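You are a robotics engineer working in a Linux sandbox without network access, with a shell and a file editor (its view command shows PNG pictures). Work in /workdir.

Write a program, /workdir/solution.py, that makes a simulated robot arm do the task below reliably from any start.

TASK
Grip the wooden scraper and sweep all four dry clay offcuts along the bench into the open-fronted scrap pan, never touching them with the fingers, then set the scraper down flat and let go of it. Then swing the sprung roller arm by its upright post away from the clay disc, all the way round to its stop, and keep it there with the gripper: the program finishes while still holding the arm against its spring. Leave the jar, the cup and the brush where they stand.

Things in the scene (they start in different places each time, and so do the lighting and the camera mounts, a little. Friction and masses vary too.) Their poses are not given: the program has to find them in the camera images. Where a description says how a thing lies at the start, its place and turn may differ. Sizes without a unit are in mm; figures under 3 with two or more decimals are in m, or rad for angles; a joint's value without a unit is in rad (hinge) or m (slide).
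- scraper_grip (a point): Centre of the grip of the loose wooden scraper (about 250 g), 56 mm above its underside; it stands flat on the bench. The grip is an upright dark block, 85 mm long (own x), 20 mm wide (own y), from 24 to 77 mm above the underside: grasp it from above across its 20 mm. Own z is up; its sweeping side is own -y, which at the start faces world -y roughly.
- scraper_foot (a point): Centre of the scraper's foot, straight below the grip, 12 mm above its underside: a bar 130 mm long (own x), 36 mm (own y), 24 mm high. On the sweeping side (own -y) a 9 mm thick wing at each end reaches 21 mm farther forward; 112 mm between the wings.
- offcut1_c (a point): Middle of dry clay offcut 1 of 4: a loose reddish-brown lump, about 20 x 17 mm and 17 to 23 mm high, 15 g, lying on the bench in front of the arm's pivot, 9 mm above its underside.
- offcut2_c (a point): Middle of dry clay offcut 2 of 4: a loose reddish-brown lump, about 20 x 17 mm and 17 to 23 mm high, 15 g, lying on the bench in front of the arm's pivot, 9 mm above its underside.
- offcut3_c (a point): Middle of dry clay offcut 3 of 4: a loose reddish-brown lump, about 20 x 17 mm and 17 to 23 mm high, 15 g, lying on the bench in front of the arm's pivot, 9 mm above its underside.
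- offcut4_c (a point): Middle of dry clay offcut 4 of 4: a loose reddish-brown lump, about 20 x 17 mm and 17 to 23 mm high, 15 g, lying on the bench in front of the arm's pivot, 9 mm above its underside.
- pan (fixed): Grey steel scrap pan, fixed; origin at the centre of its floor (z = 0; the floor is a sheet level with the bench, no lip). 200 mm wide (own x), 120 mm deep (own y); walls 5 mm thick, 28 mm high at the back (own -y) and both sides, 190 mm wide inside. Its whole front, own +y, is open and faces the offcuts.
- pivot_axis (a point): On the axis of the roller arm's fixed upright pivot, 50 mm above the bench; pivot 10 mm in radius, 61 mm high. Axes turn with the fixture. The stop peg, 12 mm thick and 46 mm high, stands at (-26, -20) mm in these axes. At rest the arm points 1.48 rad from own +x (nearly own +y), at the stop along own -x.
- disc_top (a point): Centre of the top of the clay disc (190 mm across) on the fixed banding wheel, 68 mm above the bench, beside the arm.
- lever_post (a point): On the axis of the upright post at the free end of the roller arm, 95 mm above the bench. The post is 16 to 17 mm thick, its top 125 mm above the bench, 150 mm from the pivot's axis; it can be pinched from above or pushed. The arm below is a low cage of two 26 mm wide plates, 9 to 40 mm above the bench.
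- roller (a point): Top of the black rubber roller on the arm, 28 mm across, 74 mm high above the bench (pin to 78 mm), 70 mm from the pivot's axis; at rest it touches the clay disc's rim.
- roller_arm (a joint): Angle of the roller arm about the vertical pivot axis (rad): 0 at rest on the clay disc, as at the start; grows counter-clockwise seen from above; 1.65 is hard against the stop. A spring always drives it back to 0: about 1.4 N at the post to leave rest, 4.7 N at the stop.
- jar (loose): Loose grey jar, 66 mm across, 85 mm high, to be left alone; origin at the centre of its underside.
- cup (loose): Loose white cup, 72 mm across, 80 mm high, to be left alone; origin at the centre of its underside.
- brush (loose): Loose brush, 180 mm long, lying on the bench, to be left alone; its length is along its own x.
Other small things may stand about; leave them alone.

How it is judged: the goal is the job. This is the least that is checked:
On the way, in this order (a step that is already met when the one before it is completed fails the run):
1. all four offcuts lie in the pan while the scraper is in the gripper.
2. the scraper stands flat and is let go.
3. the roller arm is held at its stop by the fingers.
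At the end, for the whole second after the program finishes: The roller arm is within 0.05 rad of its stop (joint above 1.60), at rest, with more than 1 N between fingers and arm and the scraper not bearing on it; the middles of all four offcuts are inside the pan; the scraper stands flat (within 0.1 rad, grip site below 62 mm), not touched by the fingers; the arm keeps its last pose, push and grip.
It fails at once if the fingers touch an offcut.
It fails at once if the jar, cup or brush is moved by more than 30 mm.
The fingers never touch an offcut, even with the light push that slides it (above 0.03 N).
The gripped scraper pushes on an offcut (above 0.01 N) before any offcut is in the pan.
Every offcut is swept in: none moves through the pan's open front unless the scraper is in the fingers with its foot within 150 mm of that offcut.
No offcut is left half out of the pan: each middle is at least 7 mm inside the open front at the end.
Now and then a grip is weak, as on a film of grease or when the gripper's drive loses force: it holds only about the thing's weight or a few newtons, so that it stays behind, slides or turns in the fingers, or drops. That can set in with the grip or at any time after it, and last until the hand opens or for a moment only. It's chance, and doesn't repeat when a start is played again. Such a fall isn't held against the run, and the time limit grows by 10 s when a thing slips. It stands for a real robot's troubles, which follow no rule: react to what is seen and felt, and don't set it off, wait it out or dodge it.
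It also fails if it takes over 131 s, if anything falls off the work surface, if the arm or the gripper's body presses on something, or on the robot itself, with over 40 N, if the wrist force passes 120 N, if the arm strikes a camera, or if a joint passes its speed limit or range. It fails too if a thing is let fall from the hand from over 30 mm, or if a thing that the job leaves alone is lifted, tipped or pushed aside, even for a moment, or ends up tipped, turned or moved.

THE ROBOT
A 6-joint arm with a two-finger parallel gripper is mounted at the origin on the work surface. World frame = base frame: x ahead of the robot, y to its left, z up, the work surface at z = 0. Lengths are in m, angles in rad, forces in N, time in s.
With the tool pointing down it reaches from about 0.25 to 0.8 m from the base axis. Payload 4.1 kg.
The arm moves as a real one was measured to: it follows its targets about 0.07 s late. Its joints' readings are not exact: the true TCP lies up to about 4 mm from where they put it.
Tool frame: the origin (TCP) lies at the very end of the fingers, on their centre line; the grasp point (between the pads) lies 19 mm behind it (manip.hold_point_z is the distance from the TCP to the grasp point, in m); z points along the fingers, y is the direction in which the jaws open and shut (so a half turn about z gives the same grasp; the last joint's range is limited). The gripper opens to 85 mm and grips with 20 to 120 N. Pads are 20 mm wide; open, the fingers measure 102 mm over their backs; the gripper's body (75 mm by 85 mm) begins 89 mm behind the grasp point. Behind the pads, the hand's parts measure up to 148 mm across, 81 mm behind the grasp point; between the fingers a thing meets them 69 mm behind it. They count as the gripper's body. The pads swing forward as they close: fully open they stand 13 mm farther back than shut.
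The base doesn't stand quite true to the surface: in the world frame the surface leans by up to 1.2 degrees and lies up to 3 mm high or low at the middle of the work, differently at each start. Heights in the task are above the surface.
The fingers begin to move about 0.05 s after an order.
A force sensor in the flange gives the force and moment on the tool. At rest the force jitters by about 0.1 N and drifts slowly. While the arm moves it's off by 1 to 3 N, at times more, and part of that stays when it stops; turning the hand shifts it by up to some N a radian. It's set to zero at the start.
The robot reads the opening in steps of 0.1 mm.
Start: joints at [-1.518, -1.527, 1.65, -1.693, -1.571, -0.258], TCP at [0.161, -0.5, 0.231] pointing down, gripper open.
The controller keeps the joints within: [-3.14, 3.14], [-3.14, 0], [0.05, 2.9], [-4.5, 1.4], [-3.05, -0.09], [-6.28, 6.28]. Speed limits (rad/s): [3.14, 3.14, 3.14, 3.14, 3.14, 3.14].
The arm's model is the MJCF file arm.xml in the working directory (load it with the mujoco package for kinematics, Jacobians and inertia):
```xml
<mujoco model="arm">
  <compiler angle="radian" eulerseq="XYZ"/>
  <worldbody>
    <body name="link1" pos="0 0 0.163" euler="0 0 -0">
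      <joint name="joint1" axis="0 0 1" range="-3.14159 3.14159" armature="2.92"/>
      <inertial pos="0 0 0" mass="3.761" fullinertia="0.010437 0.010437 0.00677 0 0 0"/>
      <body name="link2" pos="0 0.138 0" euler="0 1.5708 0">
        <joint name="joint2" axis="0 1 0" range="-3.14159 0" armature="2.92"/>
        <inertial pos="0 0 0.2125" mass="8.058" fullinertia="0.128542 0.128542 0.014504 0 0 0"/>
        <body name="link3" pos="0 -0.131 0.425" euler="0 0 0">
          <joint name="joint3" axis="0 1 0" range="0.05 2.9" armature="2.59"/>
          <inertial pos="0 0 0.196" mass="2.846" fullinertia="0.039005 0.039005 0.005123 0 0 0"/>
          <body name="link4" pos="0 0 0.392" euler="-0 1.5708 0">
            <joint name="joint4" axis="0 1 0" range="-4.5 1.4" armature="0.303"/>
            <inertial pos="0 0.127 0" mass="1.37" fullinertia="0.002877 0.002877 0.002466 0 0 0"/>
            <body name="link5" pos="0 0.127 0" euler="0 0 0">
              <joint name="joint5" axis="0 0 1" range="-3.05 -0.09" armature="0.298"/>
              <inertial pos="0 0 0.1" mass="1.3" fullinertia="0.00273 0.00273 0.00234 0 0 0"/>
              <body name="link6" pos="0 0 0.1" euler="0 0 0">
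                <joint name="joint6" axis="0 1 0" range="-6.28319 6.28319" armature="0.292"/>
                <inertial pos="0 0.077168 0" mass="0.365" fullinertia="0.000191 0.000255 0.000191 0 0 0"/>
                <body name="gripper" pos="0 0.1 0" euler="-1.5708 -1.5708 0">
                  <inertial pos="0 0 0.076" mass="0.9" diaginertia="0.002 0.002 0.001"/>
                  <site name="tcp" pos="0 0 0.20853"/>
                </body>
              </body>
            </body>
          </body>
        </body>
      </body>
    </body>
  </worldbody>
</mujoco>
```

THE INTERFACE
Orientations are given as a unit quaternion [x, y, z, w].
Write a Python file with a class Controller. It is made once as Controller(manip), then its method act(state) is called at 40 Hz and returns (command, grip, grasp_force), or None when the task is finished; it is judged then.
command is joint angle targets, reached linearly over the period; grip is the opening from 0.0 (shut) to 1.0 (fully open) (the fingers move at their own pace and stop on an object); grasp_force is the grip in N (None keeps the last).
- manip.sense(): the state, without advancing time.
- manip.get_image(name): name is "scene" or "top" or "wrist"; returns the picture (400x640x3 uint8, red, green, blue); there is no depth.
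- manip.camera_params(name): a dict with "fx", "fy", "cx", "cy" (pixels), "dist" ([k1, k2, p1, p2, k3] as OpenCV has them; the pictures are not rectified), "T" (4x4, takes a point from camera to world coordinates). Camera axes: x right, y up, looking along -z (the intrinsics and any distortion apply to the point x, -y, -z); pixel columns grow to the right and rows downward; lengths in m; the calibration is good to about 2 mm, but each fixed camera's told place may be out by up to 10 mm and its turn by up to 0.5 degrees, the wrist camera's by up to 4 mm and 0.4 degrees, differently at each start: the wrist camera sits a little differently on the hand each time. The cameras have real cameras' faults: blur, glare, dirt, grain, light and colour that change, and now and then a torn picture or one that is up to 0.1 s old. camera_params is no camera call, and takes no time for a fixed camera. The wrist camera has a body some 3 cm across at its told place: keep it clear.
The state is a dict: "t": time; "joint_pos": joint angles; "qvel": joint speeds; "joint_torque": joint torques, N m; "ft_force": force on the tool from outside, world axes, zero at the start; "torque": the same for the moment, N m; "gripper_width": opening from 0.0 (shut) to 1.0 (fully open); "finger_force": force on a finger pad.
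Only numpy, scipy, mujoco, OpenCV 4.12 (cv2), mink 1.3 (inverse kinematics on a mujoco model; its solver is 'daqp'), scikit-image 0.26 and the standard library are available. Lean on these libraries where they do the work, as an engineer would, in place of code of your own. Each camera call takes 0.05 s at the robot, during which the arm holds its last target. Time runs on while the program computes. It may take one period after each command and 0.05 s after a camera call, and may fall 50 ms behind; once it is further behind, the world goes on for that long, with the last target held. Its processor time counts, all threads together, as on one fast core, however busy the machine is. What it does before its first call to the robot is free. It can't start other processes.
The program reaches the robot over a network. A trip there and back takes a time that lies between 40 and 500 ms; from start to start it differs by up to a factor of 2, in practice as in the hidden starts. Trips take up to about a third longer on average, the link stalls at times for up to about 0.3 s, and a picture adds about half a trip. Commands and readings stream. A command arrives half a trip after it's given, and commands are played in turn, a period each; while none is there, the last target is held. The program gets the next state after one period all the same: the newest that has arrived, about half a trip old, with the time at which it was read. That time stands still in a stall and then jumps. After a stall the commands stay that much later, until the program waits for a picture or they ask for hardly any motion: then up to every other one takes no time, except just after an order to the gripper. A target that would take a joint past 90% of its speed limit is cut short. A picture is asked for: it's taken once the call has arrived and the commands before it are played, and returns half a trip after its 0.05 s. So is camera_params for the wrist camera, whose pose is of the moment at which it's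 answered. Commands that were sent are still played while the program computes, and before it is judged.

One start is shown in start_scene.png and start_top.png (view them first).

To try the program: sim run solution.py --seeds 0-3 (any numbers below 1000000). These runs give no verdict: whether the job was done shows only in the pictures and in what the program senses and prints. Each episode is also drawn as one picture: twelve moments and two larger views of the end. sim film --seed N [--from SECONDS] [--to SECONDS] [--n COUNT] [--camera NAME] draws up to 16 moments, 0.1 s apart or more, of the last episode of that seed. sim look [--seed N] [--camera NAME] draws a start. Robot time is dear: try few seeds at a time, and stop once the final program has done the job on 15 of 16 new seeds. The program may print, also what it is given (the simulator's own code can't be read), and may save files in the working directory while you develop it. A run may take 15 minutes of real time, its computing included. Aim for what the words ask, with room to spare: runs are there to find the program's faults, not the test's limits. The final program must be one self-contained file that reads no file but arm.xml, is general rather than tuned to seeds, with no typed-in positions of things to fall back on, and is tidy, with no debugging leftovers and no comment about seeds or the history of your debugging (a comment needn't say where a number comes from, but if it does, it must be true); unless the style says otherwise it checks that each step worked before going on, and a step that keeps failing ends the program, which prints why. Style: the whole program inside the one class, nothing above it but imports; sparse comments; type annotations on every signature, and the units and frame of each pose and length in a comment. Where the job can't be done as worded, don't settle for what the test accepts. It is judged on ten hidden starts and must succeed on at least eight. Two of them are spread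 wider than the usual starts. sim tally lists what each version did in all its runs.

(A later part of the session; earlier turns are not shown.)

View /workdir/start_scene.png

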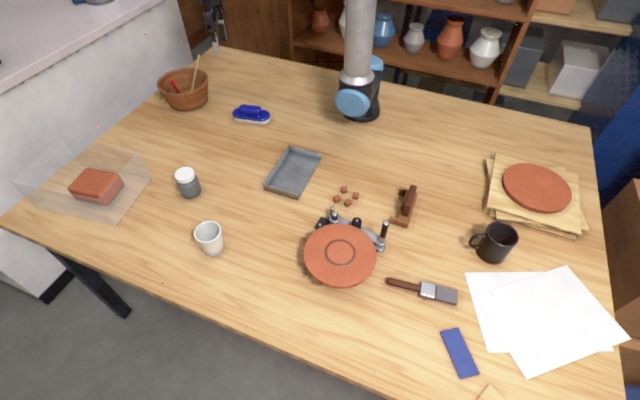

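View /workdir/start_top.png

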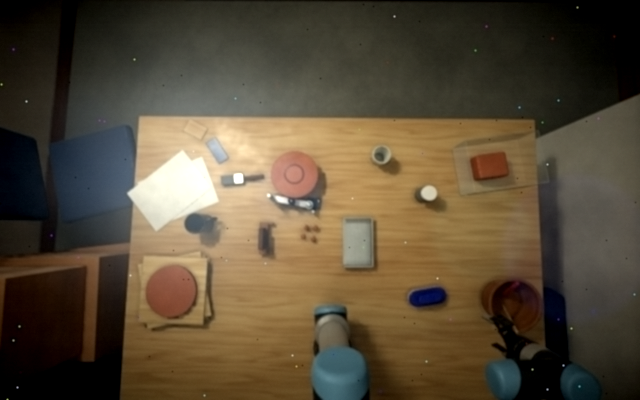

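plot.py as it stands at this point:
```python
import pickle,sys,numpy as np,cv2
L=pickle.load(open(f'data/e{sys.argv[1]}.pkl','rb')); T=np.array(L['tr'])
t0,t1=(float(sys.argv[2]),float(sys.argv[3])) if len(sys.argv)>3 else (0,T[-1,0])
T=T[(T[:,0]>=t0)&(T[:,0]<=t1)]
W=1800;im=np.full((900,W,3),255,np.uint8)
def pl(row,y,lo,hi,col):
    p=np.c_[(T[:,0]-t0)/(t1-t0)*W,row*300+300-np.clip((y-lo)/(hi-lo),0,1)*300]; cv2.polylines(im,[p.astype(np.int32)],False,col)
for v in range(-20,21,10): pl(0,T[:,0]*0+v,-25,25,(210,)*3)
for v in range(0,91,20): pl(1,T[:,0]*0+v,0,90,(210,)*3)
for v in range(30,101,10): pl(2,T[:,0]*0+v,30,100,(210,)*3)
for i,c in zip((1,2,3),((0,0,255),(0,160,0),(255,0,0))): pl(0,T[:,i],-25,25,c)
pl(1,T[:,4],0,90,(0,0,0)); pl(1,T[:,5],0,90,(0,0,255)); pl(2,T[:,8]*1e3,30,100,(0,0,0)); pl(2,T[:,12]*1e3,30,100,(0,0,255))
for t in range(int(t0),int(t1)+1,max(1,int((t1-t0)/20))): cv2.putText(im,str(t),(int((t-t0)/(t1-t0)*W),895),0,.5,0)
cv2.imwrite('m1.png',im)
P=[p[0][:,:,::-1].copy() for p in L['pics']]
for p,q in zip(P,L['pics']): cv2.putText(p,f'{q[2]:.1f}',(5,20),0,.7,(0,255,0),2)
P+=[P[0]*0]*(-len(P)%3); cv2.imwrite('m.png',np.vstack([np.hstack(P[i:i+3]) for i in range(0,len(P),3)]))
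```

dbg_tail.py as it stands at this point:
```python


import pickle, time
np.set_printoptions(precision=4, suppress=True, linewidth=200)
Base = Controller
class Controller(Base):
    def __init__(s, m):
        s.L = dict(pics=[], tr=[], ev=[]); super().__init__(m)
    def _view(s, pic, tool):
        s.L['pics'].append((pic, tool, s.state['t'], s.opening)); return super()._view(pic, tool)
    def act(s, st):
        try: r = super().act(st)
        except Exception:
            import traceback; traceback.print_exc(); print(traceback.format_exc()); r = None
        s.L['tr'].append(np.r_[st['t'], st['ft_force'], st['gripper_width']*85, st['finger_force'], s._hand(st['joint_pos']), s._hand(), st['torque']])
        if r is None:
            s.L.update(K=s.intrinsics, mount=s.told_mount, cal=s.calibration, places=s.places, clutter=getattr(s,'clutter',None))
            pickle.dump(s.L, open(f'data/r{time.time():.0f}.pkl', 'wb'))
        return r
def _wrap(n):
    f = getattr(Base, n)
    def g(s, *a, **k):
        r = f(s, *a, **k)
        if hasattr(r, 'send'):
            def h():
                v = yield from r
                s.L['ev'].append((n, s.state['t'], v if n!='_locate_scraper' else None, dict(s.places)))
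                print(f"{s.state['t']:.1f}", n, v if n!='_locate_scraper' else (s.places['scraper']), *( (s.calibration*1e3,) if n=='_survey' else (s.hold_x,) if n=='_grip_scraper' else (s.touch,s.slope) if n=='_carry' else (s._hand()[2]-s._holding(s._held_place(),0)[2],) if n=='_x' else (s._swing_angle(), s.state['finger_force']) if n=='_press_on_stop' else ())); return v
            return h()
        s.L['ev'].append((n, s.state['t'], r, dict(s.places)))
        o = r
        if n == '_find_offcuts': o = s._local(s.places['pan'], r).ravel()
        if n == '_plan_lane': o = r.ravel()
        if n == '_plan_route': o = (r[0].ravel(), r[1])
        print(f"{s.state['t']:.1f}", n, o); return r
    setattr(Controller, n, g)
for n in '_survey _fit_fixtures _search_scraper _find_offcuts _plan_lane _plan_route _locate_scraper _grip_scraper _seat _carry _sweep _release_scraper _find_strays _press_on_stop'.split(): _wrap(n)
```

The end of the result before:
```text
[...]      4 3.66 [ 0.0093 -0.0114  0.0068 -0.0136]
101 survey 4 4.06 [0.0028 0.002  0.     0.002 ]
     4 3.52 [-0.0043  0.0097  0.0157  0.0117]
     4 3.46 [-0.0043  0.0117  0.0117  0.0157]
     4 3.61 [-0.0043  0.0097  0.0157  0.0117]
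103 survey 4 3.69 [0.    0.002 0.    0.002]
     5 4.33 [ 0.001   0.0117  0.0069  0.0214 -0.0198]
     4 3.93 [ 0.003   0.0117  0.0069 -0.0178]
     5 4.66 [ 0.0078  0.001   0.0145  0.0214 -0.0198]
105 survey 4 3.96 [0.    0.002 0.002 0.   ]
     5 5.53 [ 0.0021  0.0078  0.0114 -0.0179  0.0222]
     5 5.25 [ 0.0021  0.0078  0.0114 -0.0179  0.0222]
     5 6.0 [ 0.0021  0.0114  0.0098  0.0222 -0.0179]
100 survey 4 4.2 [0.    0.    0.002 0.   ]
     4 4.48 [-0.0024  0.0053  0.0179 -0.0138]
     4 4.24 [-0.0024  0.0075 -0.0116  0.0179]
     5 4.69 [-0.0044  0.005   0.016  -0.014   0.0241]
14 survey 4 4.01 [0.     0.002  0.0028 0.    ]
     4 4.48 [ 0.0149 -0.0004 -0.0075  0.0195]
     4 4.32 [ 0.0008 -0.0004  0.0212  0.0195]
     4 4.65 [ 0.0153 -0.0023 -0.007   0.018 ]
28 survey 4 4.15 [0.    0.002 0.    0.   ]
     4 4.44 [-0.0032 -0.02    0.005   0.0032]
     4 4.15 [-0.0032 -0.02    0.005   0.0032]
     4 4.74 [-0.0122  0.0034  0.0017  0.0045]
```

```bash
cd /workdir; python - <<'E'
s=open('dbg_tail.py').read()
s=s.replace("o = s._local(s.places['pan'], r).ravel()","o = (s._local(s.places['pan'], r[0]).ravel(), round(r[1]/s.OFFCUT_AREA,1))")
s=s.replace("        if r is None:\n","        if r is None:\n            s._view(s.manip.get_image('wrist'), s._tool(s.joints))\n")
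open('dbg_tail.py','w').write(s)
E
cat > injA.py <<'E'

Base2 = Controller
class Controller(Base2):
    fired = False; fired2 = False; sw = None
    def _sweep(s, e, p):
        s.sw = s.state['t']; return (yield from super()._sweep(e, p))
    def _holds_scraper(s):
        if s.sw and not s.fired and s.state['t'] > s.sw + 3.6: s.fired = True; return False
        return super()._holds_scraper()
    def _press_on_stop(s, f):
        if not s.fired2: s.fired2 = True; raise s.Failure('injected')
        return (yield from super()._press_on_stop(f))
E
cat > injB.py <<'E'

Base2 = Controller
class Controller(Base2):
    fired = False
    def _plan_lane(s):
        lane = super()._plan_lane()
        if not s.fired:
            s.fired = True; lane[0,:2] = s._put(lane[0], (-0.07, 0))
            lane[:,2] = np.arctan2(*(lane[1,:2]-lane[0,:2])*(1,-1)); lane[2,:2] = s._put(lane[1], (0, .08))
        return lane
E
cat solution.py dbg_tail.py injA.py > dbg.py; sim run dbg.py --seeds 106; mv data/r*.pkl data/e106.pkl
cat solution.py dbg_tail.py injB.py > dbg.py; sim run dbg.py --seeds 17; mv data/r*.pkl data/e17.pkl; python plot.py 106; cp m.png m2.png; python plot.py 17
```

View /workdir/m2.png

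View /workdir/m.png

```text
seed 106: ran (110.3 s, 1.3 s of it while the program computed)
  peaks (forces smoothed over 0.04 s; joint_speed as a share of its limit): {'wrist_N': 34.57, 'joint_speed': 0.6}
  printed:
    5.7 _fit_fixtures 0.8465488308338678
    5.7 _search_scraper 0.6346222511275992
    11.3 _find_offcuts (array([-0.0541,  0.1793, -0.0225,  0.2373, -0.0547,  0.2376, -0.0064,  0.1848]), np.float64(4.1))
    11.3 _survey None [ -2.9798   1.9376 -21.0079  -2.1709   0.0566   3.0883   0.5545  -3.9816  -5.4591]
    15.7 _search_scraper 0.5748777891708771
    15.7 _locate_scraper [0.3632 0.3708 0.5122]
    15.7 _plan_lane [ 0.4985  0.0576  0.0853  0.5219 -0.2165  0.0853  0.5151 -0.1368  0.0853]
    21.2 _seat -0.001999999999999974
    22.6 _grip_scraper None 0.0
    22.6 _plan_route (array([0.3632, 0.3708, 0.5122, 0.3808, 0.3392, 0.5122, 0.4985, 0.0576, 0.0853]), 0.012)
    27.7 _seat -0.001999999999999974
    33.2 _carry None [0.4985 0.0576 0.0382] [-0.0041  0.0095]
    The sweep went wrong at 39 s: the grip on the scraper gave way.
    43.6 _release_scraper None
    47.1 _search_scraper 0.7427956058681312
    47.1 _locate_scraper [ 0.5059 -0.0291  0.1029]
    47.1 _find_offcuts (array([-0.0069,  0.1545, -0.0544,  0.147 , -0.0352,  0.1553]), np.float64(4.8))
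    47.1 _find_strays [[ 0.532 -0.1  ]
     [ 0.484 -0.102]
     [ 0.504 -0.096]]
    47.1 _plan_lane [ 0.4971 -0.0273  0.1453  0.5248 -0.2171  0.1453  0.5133 -0.1379  0.1453]
    52.8 _seat -0.0009999999999999731
    54.2 _grip_scraper None 0.0
    54.2 _plan_route (array([ 0.5059, -0.0291,  0.1029,  0.5015, -0.0282,  0.1029,  0.4971, -0.0273,  0.1453]), 0.012)
    55.9 _seat -0.0009999999999999731
    60.3 _carry None [ 0.4971 -0.0273  0.0424] [-0.0044  0.0096]
    67.8 _sweep None
    72.8 _release_scraper None
    76.3 _search_scraper 0.7580494397940931
    76.3 _locate_scraper [ 0.5128 -0.1385  0.1444]
    76.3 _find_offcuts (array([ 0.0339,  0.0102, -0.0213, -0.0002,  0.0041,  0.0068,  0.0181,  0.0245]), np.float64(5.9))
    76.3 _find_strays []
    The swing went wrong at 92 s: injected.
    108.2 _press_on_stop None 1.7022304517550375 5.891244560480118
    Done at 108 s: offcuts in the pan, scraper down, roller arm held at its stop.
seed 106 drawn, picture: /workdir/pics/film_17_106.png
1 run
seed 17: ran (95.63 s, 1.37 s of it while the program computed)
  peaks (forces smoothed over 0.04 s; joint_speed as a share of its limit): {'wrist_N': 30.92, 'joint_speed': 0.6}
  printed:
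    5.2 _fit_fixtures 0.8490192965174682
    5.2 _search_scraper 0.6627076212992952
    10.5 _find_offcuts (array([0.0031, 0.2375, 0.0036, 0.1735, 0.0372, 0.2349, 0.0369, 0.1928]), np.float64(3.7))
    10.5 _survey None [ -1.1063   0.5229 -11.9764  -0.5474  -1.5174   0.7553   0.7028   2.2714  -1.8398]
    14.3 _search_scraper 0.6375312202147775
    14.3 _locate_scraper [ 0.5297  0.3447 -0.053 ]
    14.3 _plan_lane [ 0.5007  0.1133 -0.0993  0.4742 -0.1535 -0.0993  0.4821 -0.0739 -0.0993]
    19.4 _seat -0.0009999999999999731
    20.6 _grip_scraper None 0.0
    20.6 _plan_route (array([ 0.5297,  0.3447, -0.053 ,  0.4804,  0.2325,  0.0516,  0.4311,  0.1202,  0.1561]), 0.012)
    24.4 _seat -0.001999999999999974
    29.3 _carry None [0.4311 0.1202 0.0392] [0.0039 0.0088]
    38.1 _sweep None
    43.3 _release_scraper None
    46.4 _search_scraper 0.6817312240457544
    46.4 _locate_scraper [ 0.4608 -0.0752  0.159 ]
    46.4 _find_offcuts (array([0.0517, 0.0193, 0.0743, 0.0041, 0.0319, 0.0145, 0.0455, 0.2272]), np.float64(5.2))
    46.4 _find_strays [[0.522 0.034]]
    46.4 _plan_lane [ 0.5069  0.1063 -0.1593  0.4652 -0.1532 -0.1593  0.4779 -0.0742 -0.1593]
    51.7 _seat -0.0009999999999999731
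    52.9 _grip_scraper None 0.0
    52.9 _plan_route (array([ 0.4608, -0.0752,  0.159 ,  0.3839,  0.1156,  0.159 ,  0.5069,  0.1063, -0.1593]), 0.012)
    57.6 _seat 2.7755575615628914e-17
    61.5 _carry None [0.5069 0.1063 0.0449] [0.005  0.0133]
    70.1 _sweep None
    74.7 _release_scraper None
    77.8 _search_scraper 0.7055512861838134
    77.8 _locate_scraper [ 0.4789 -0.0744 -0.1614]
    77.8 _find_offcuts (array([ 0.045 , -0.015 ,  0.0744,  0.0021,  0.0223,  0.0021]), np.float64(5.2))
    77.8 _find_strays []
    93.8 _press_on_stop None 1.7031300273212198 5.938364267349243
    Done at 94 s: offcuts in the pan, scraper down, roller arm held at its stop.
seed 17 drawn, picture: /workdir/pics/film_18_17.png
1 run
```

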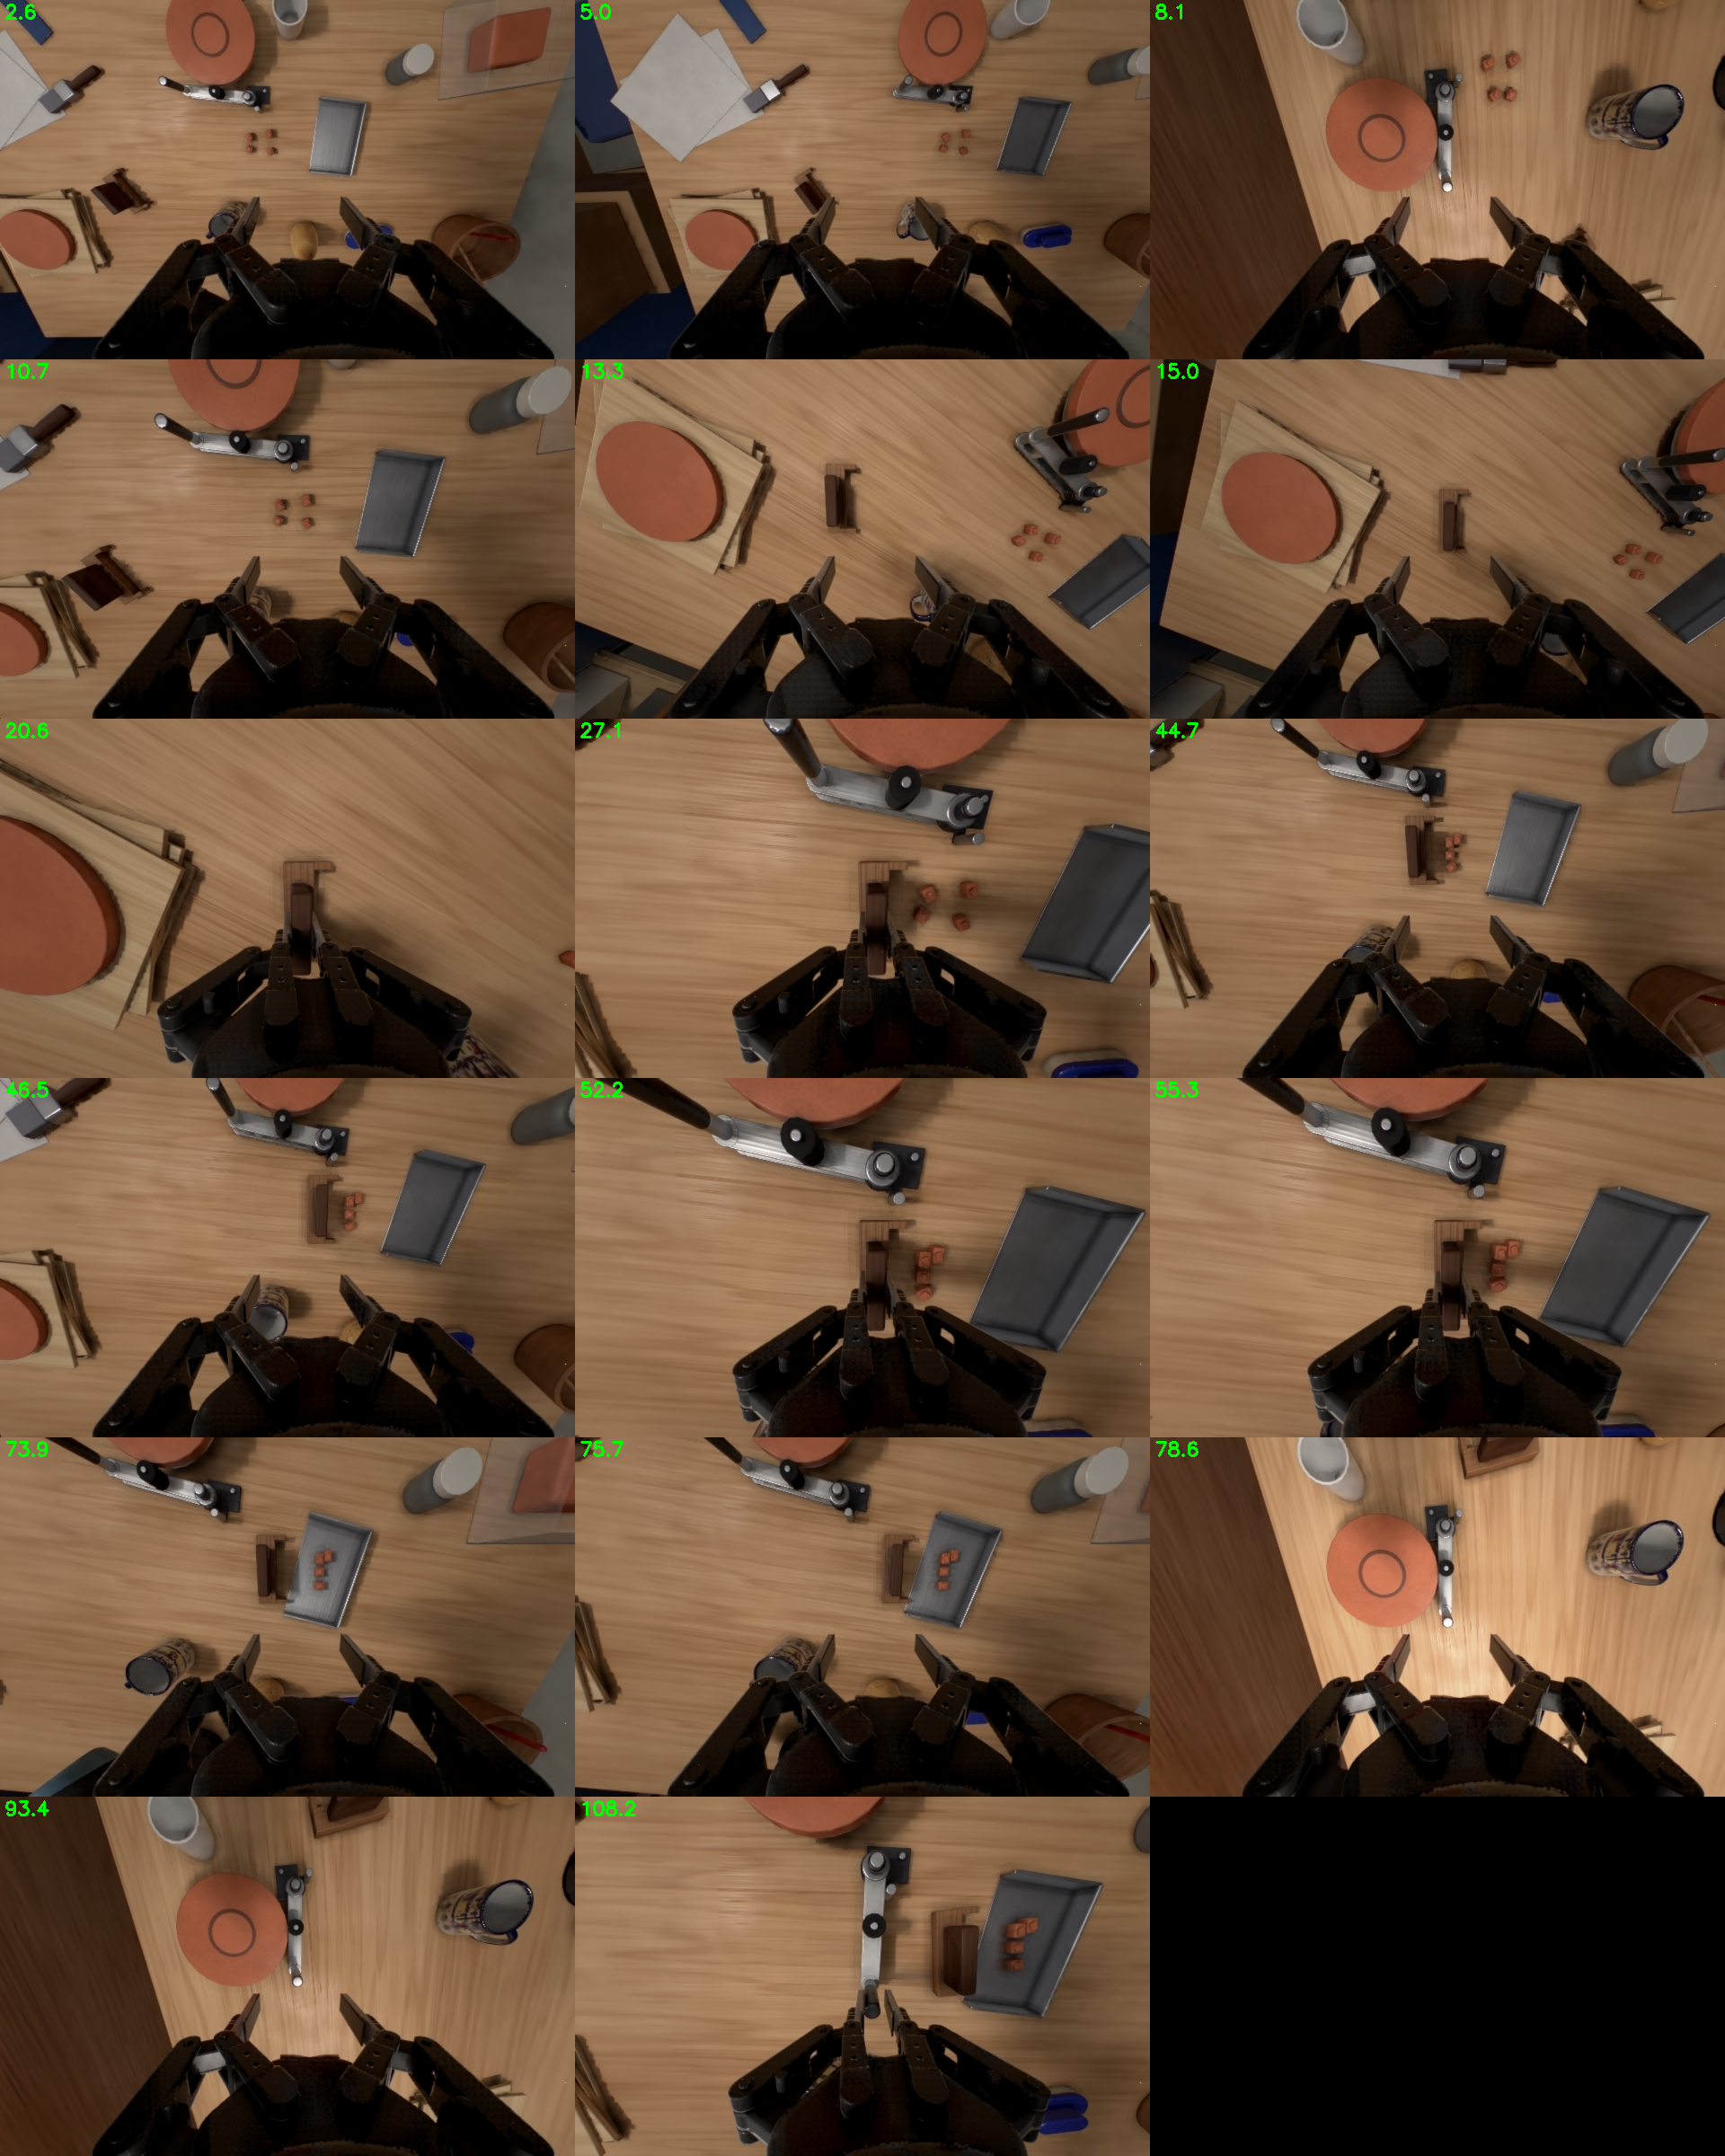

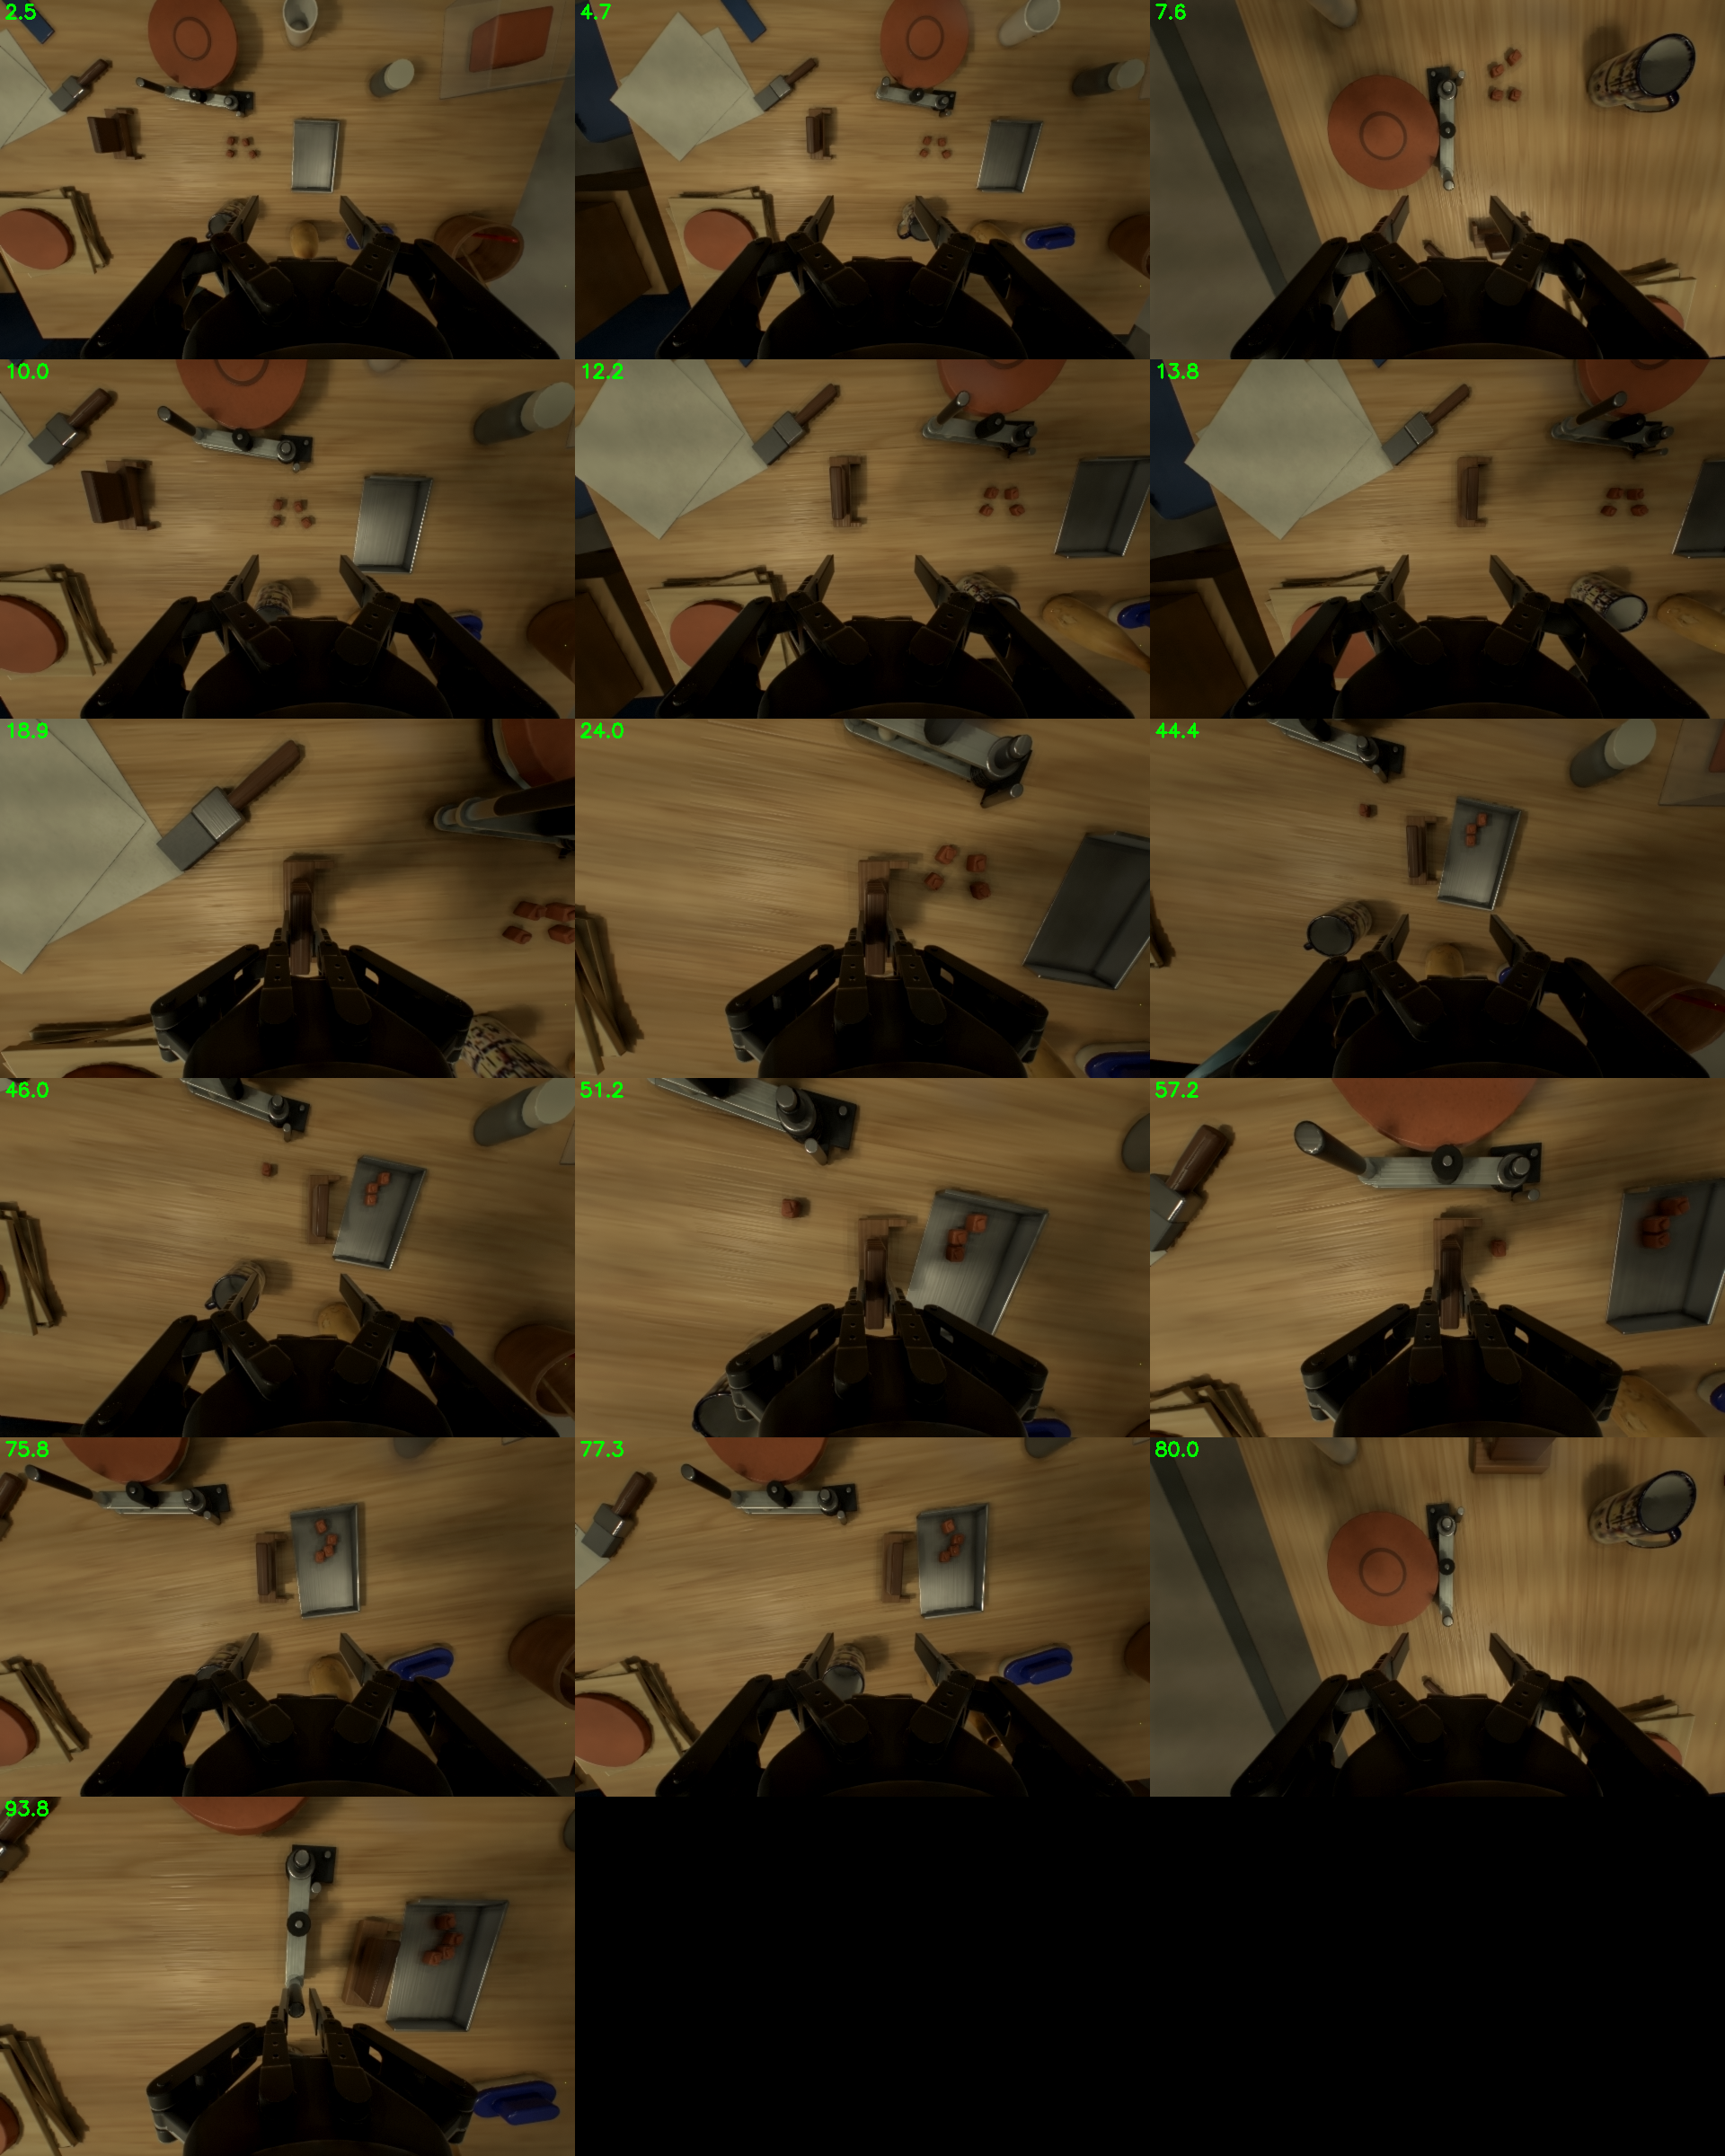

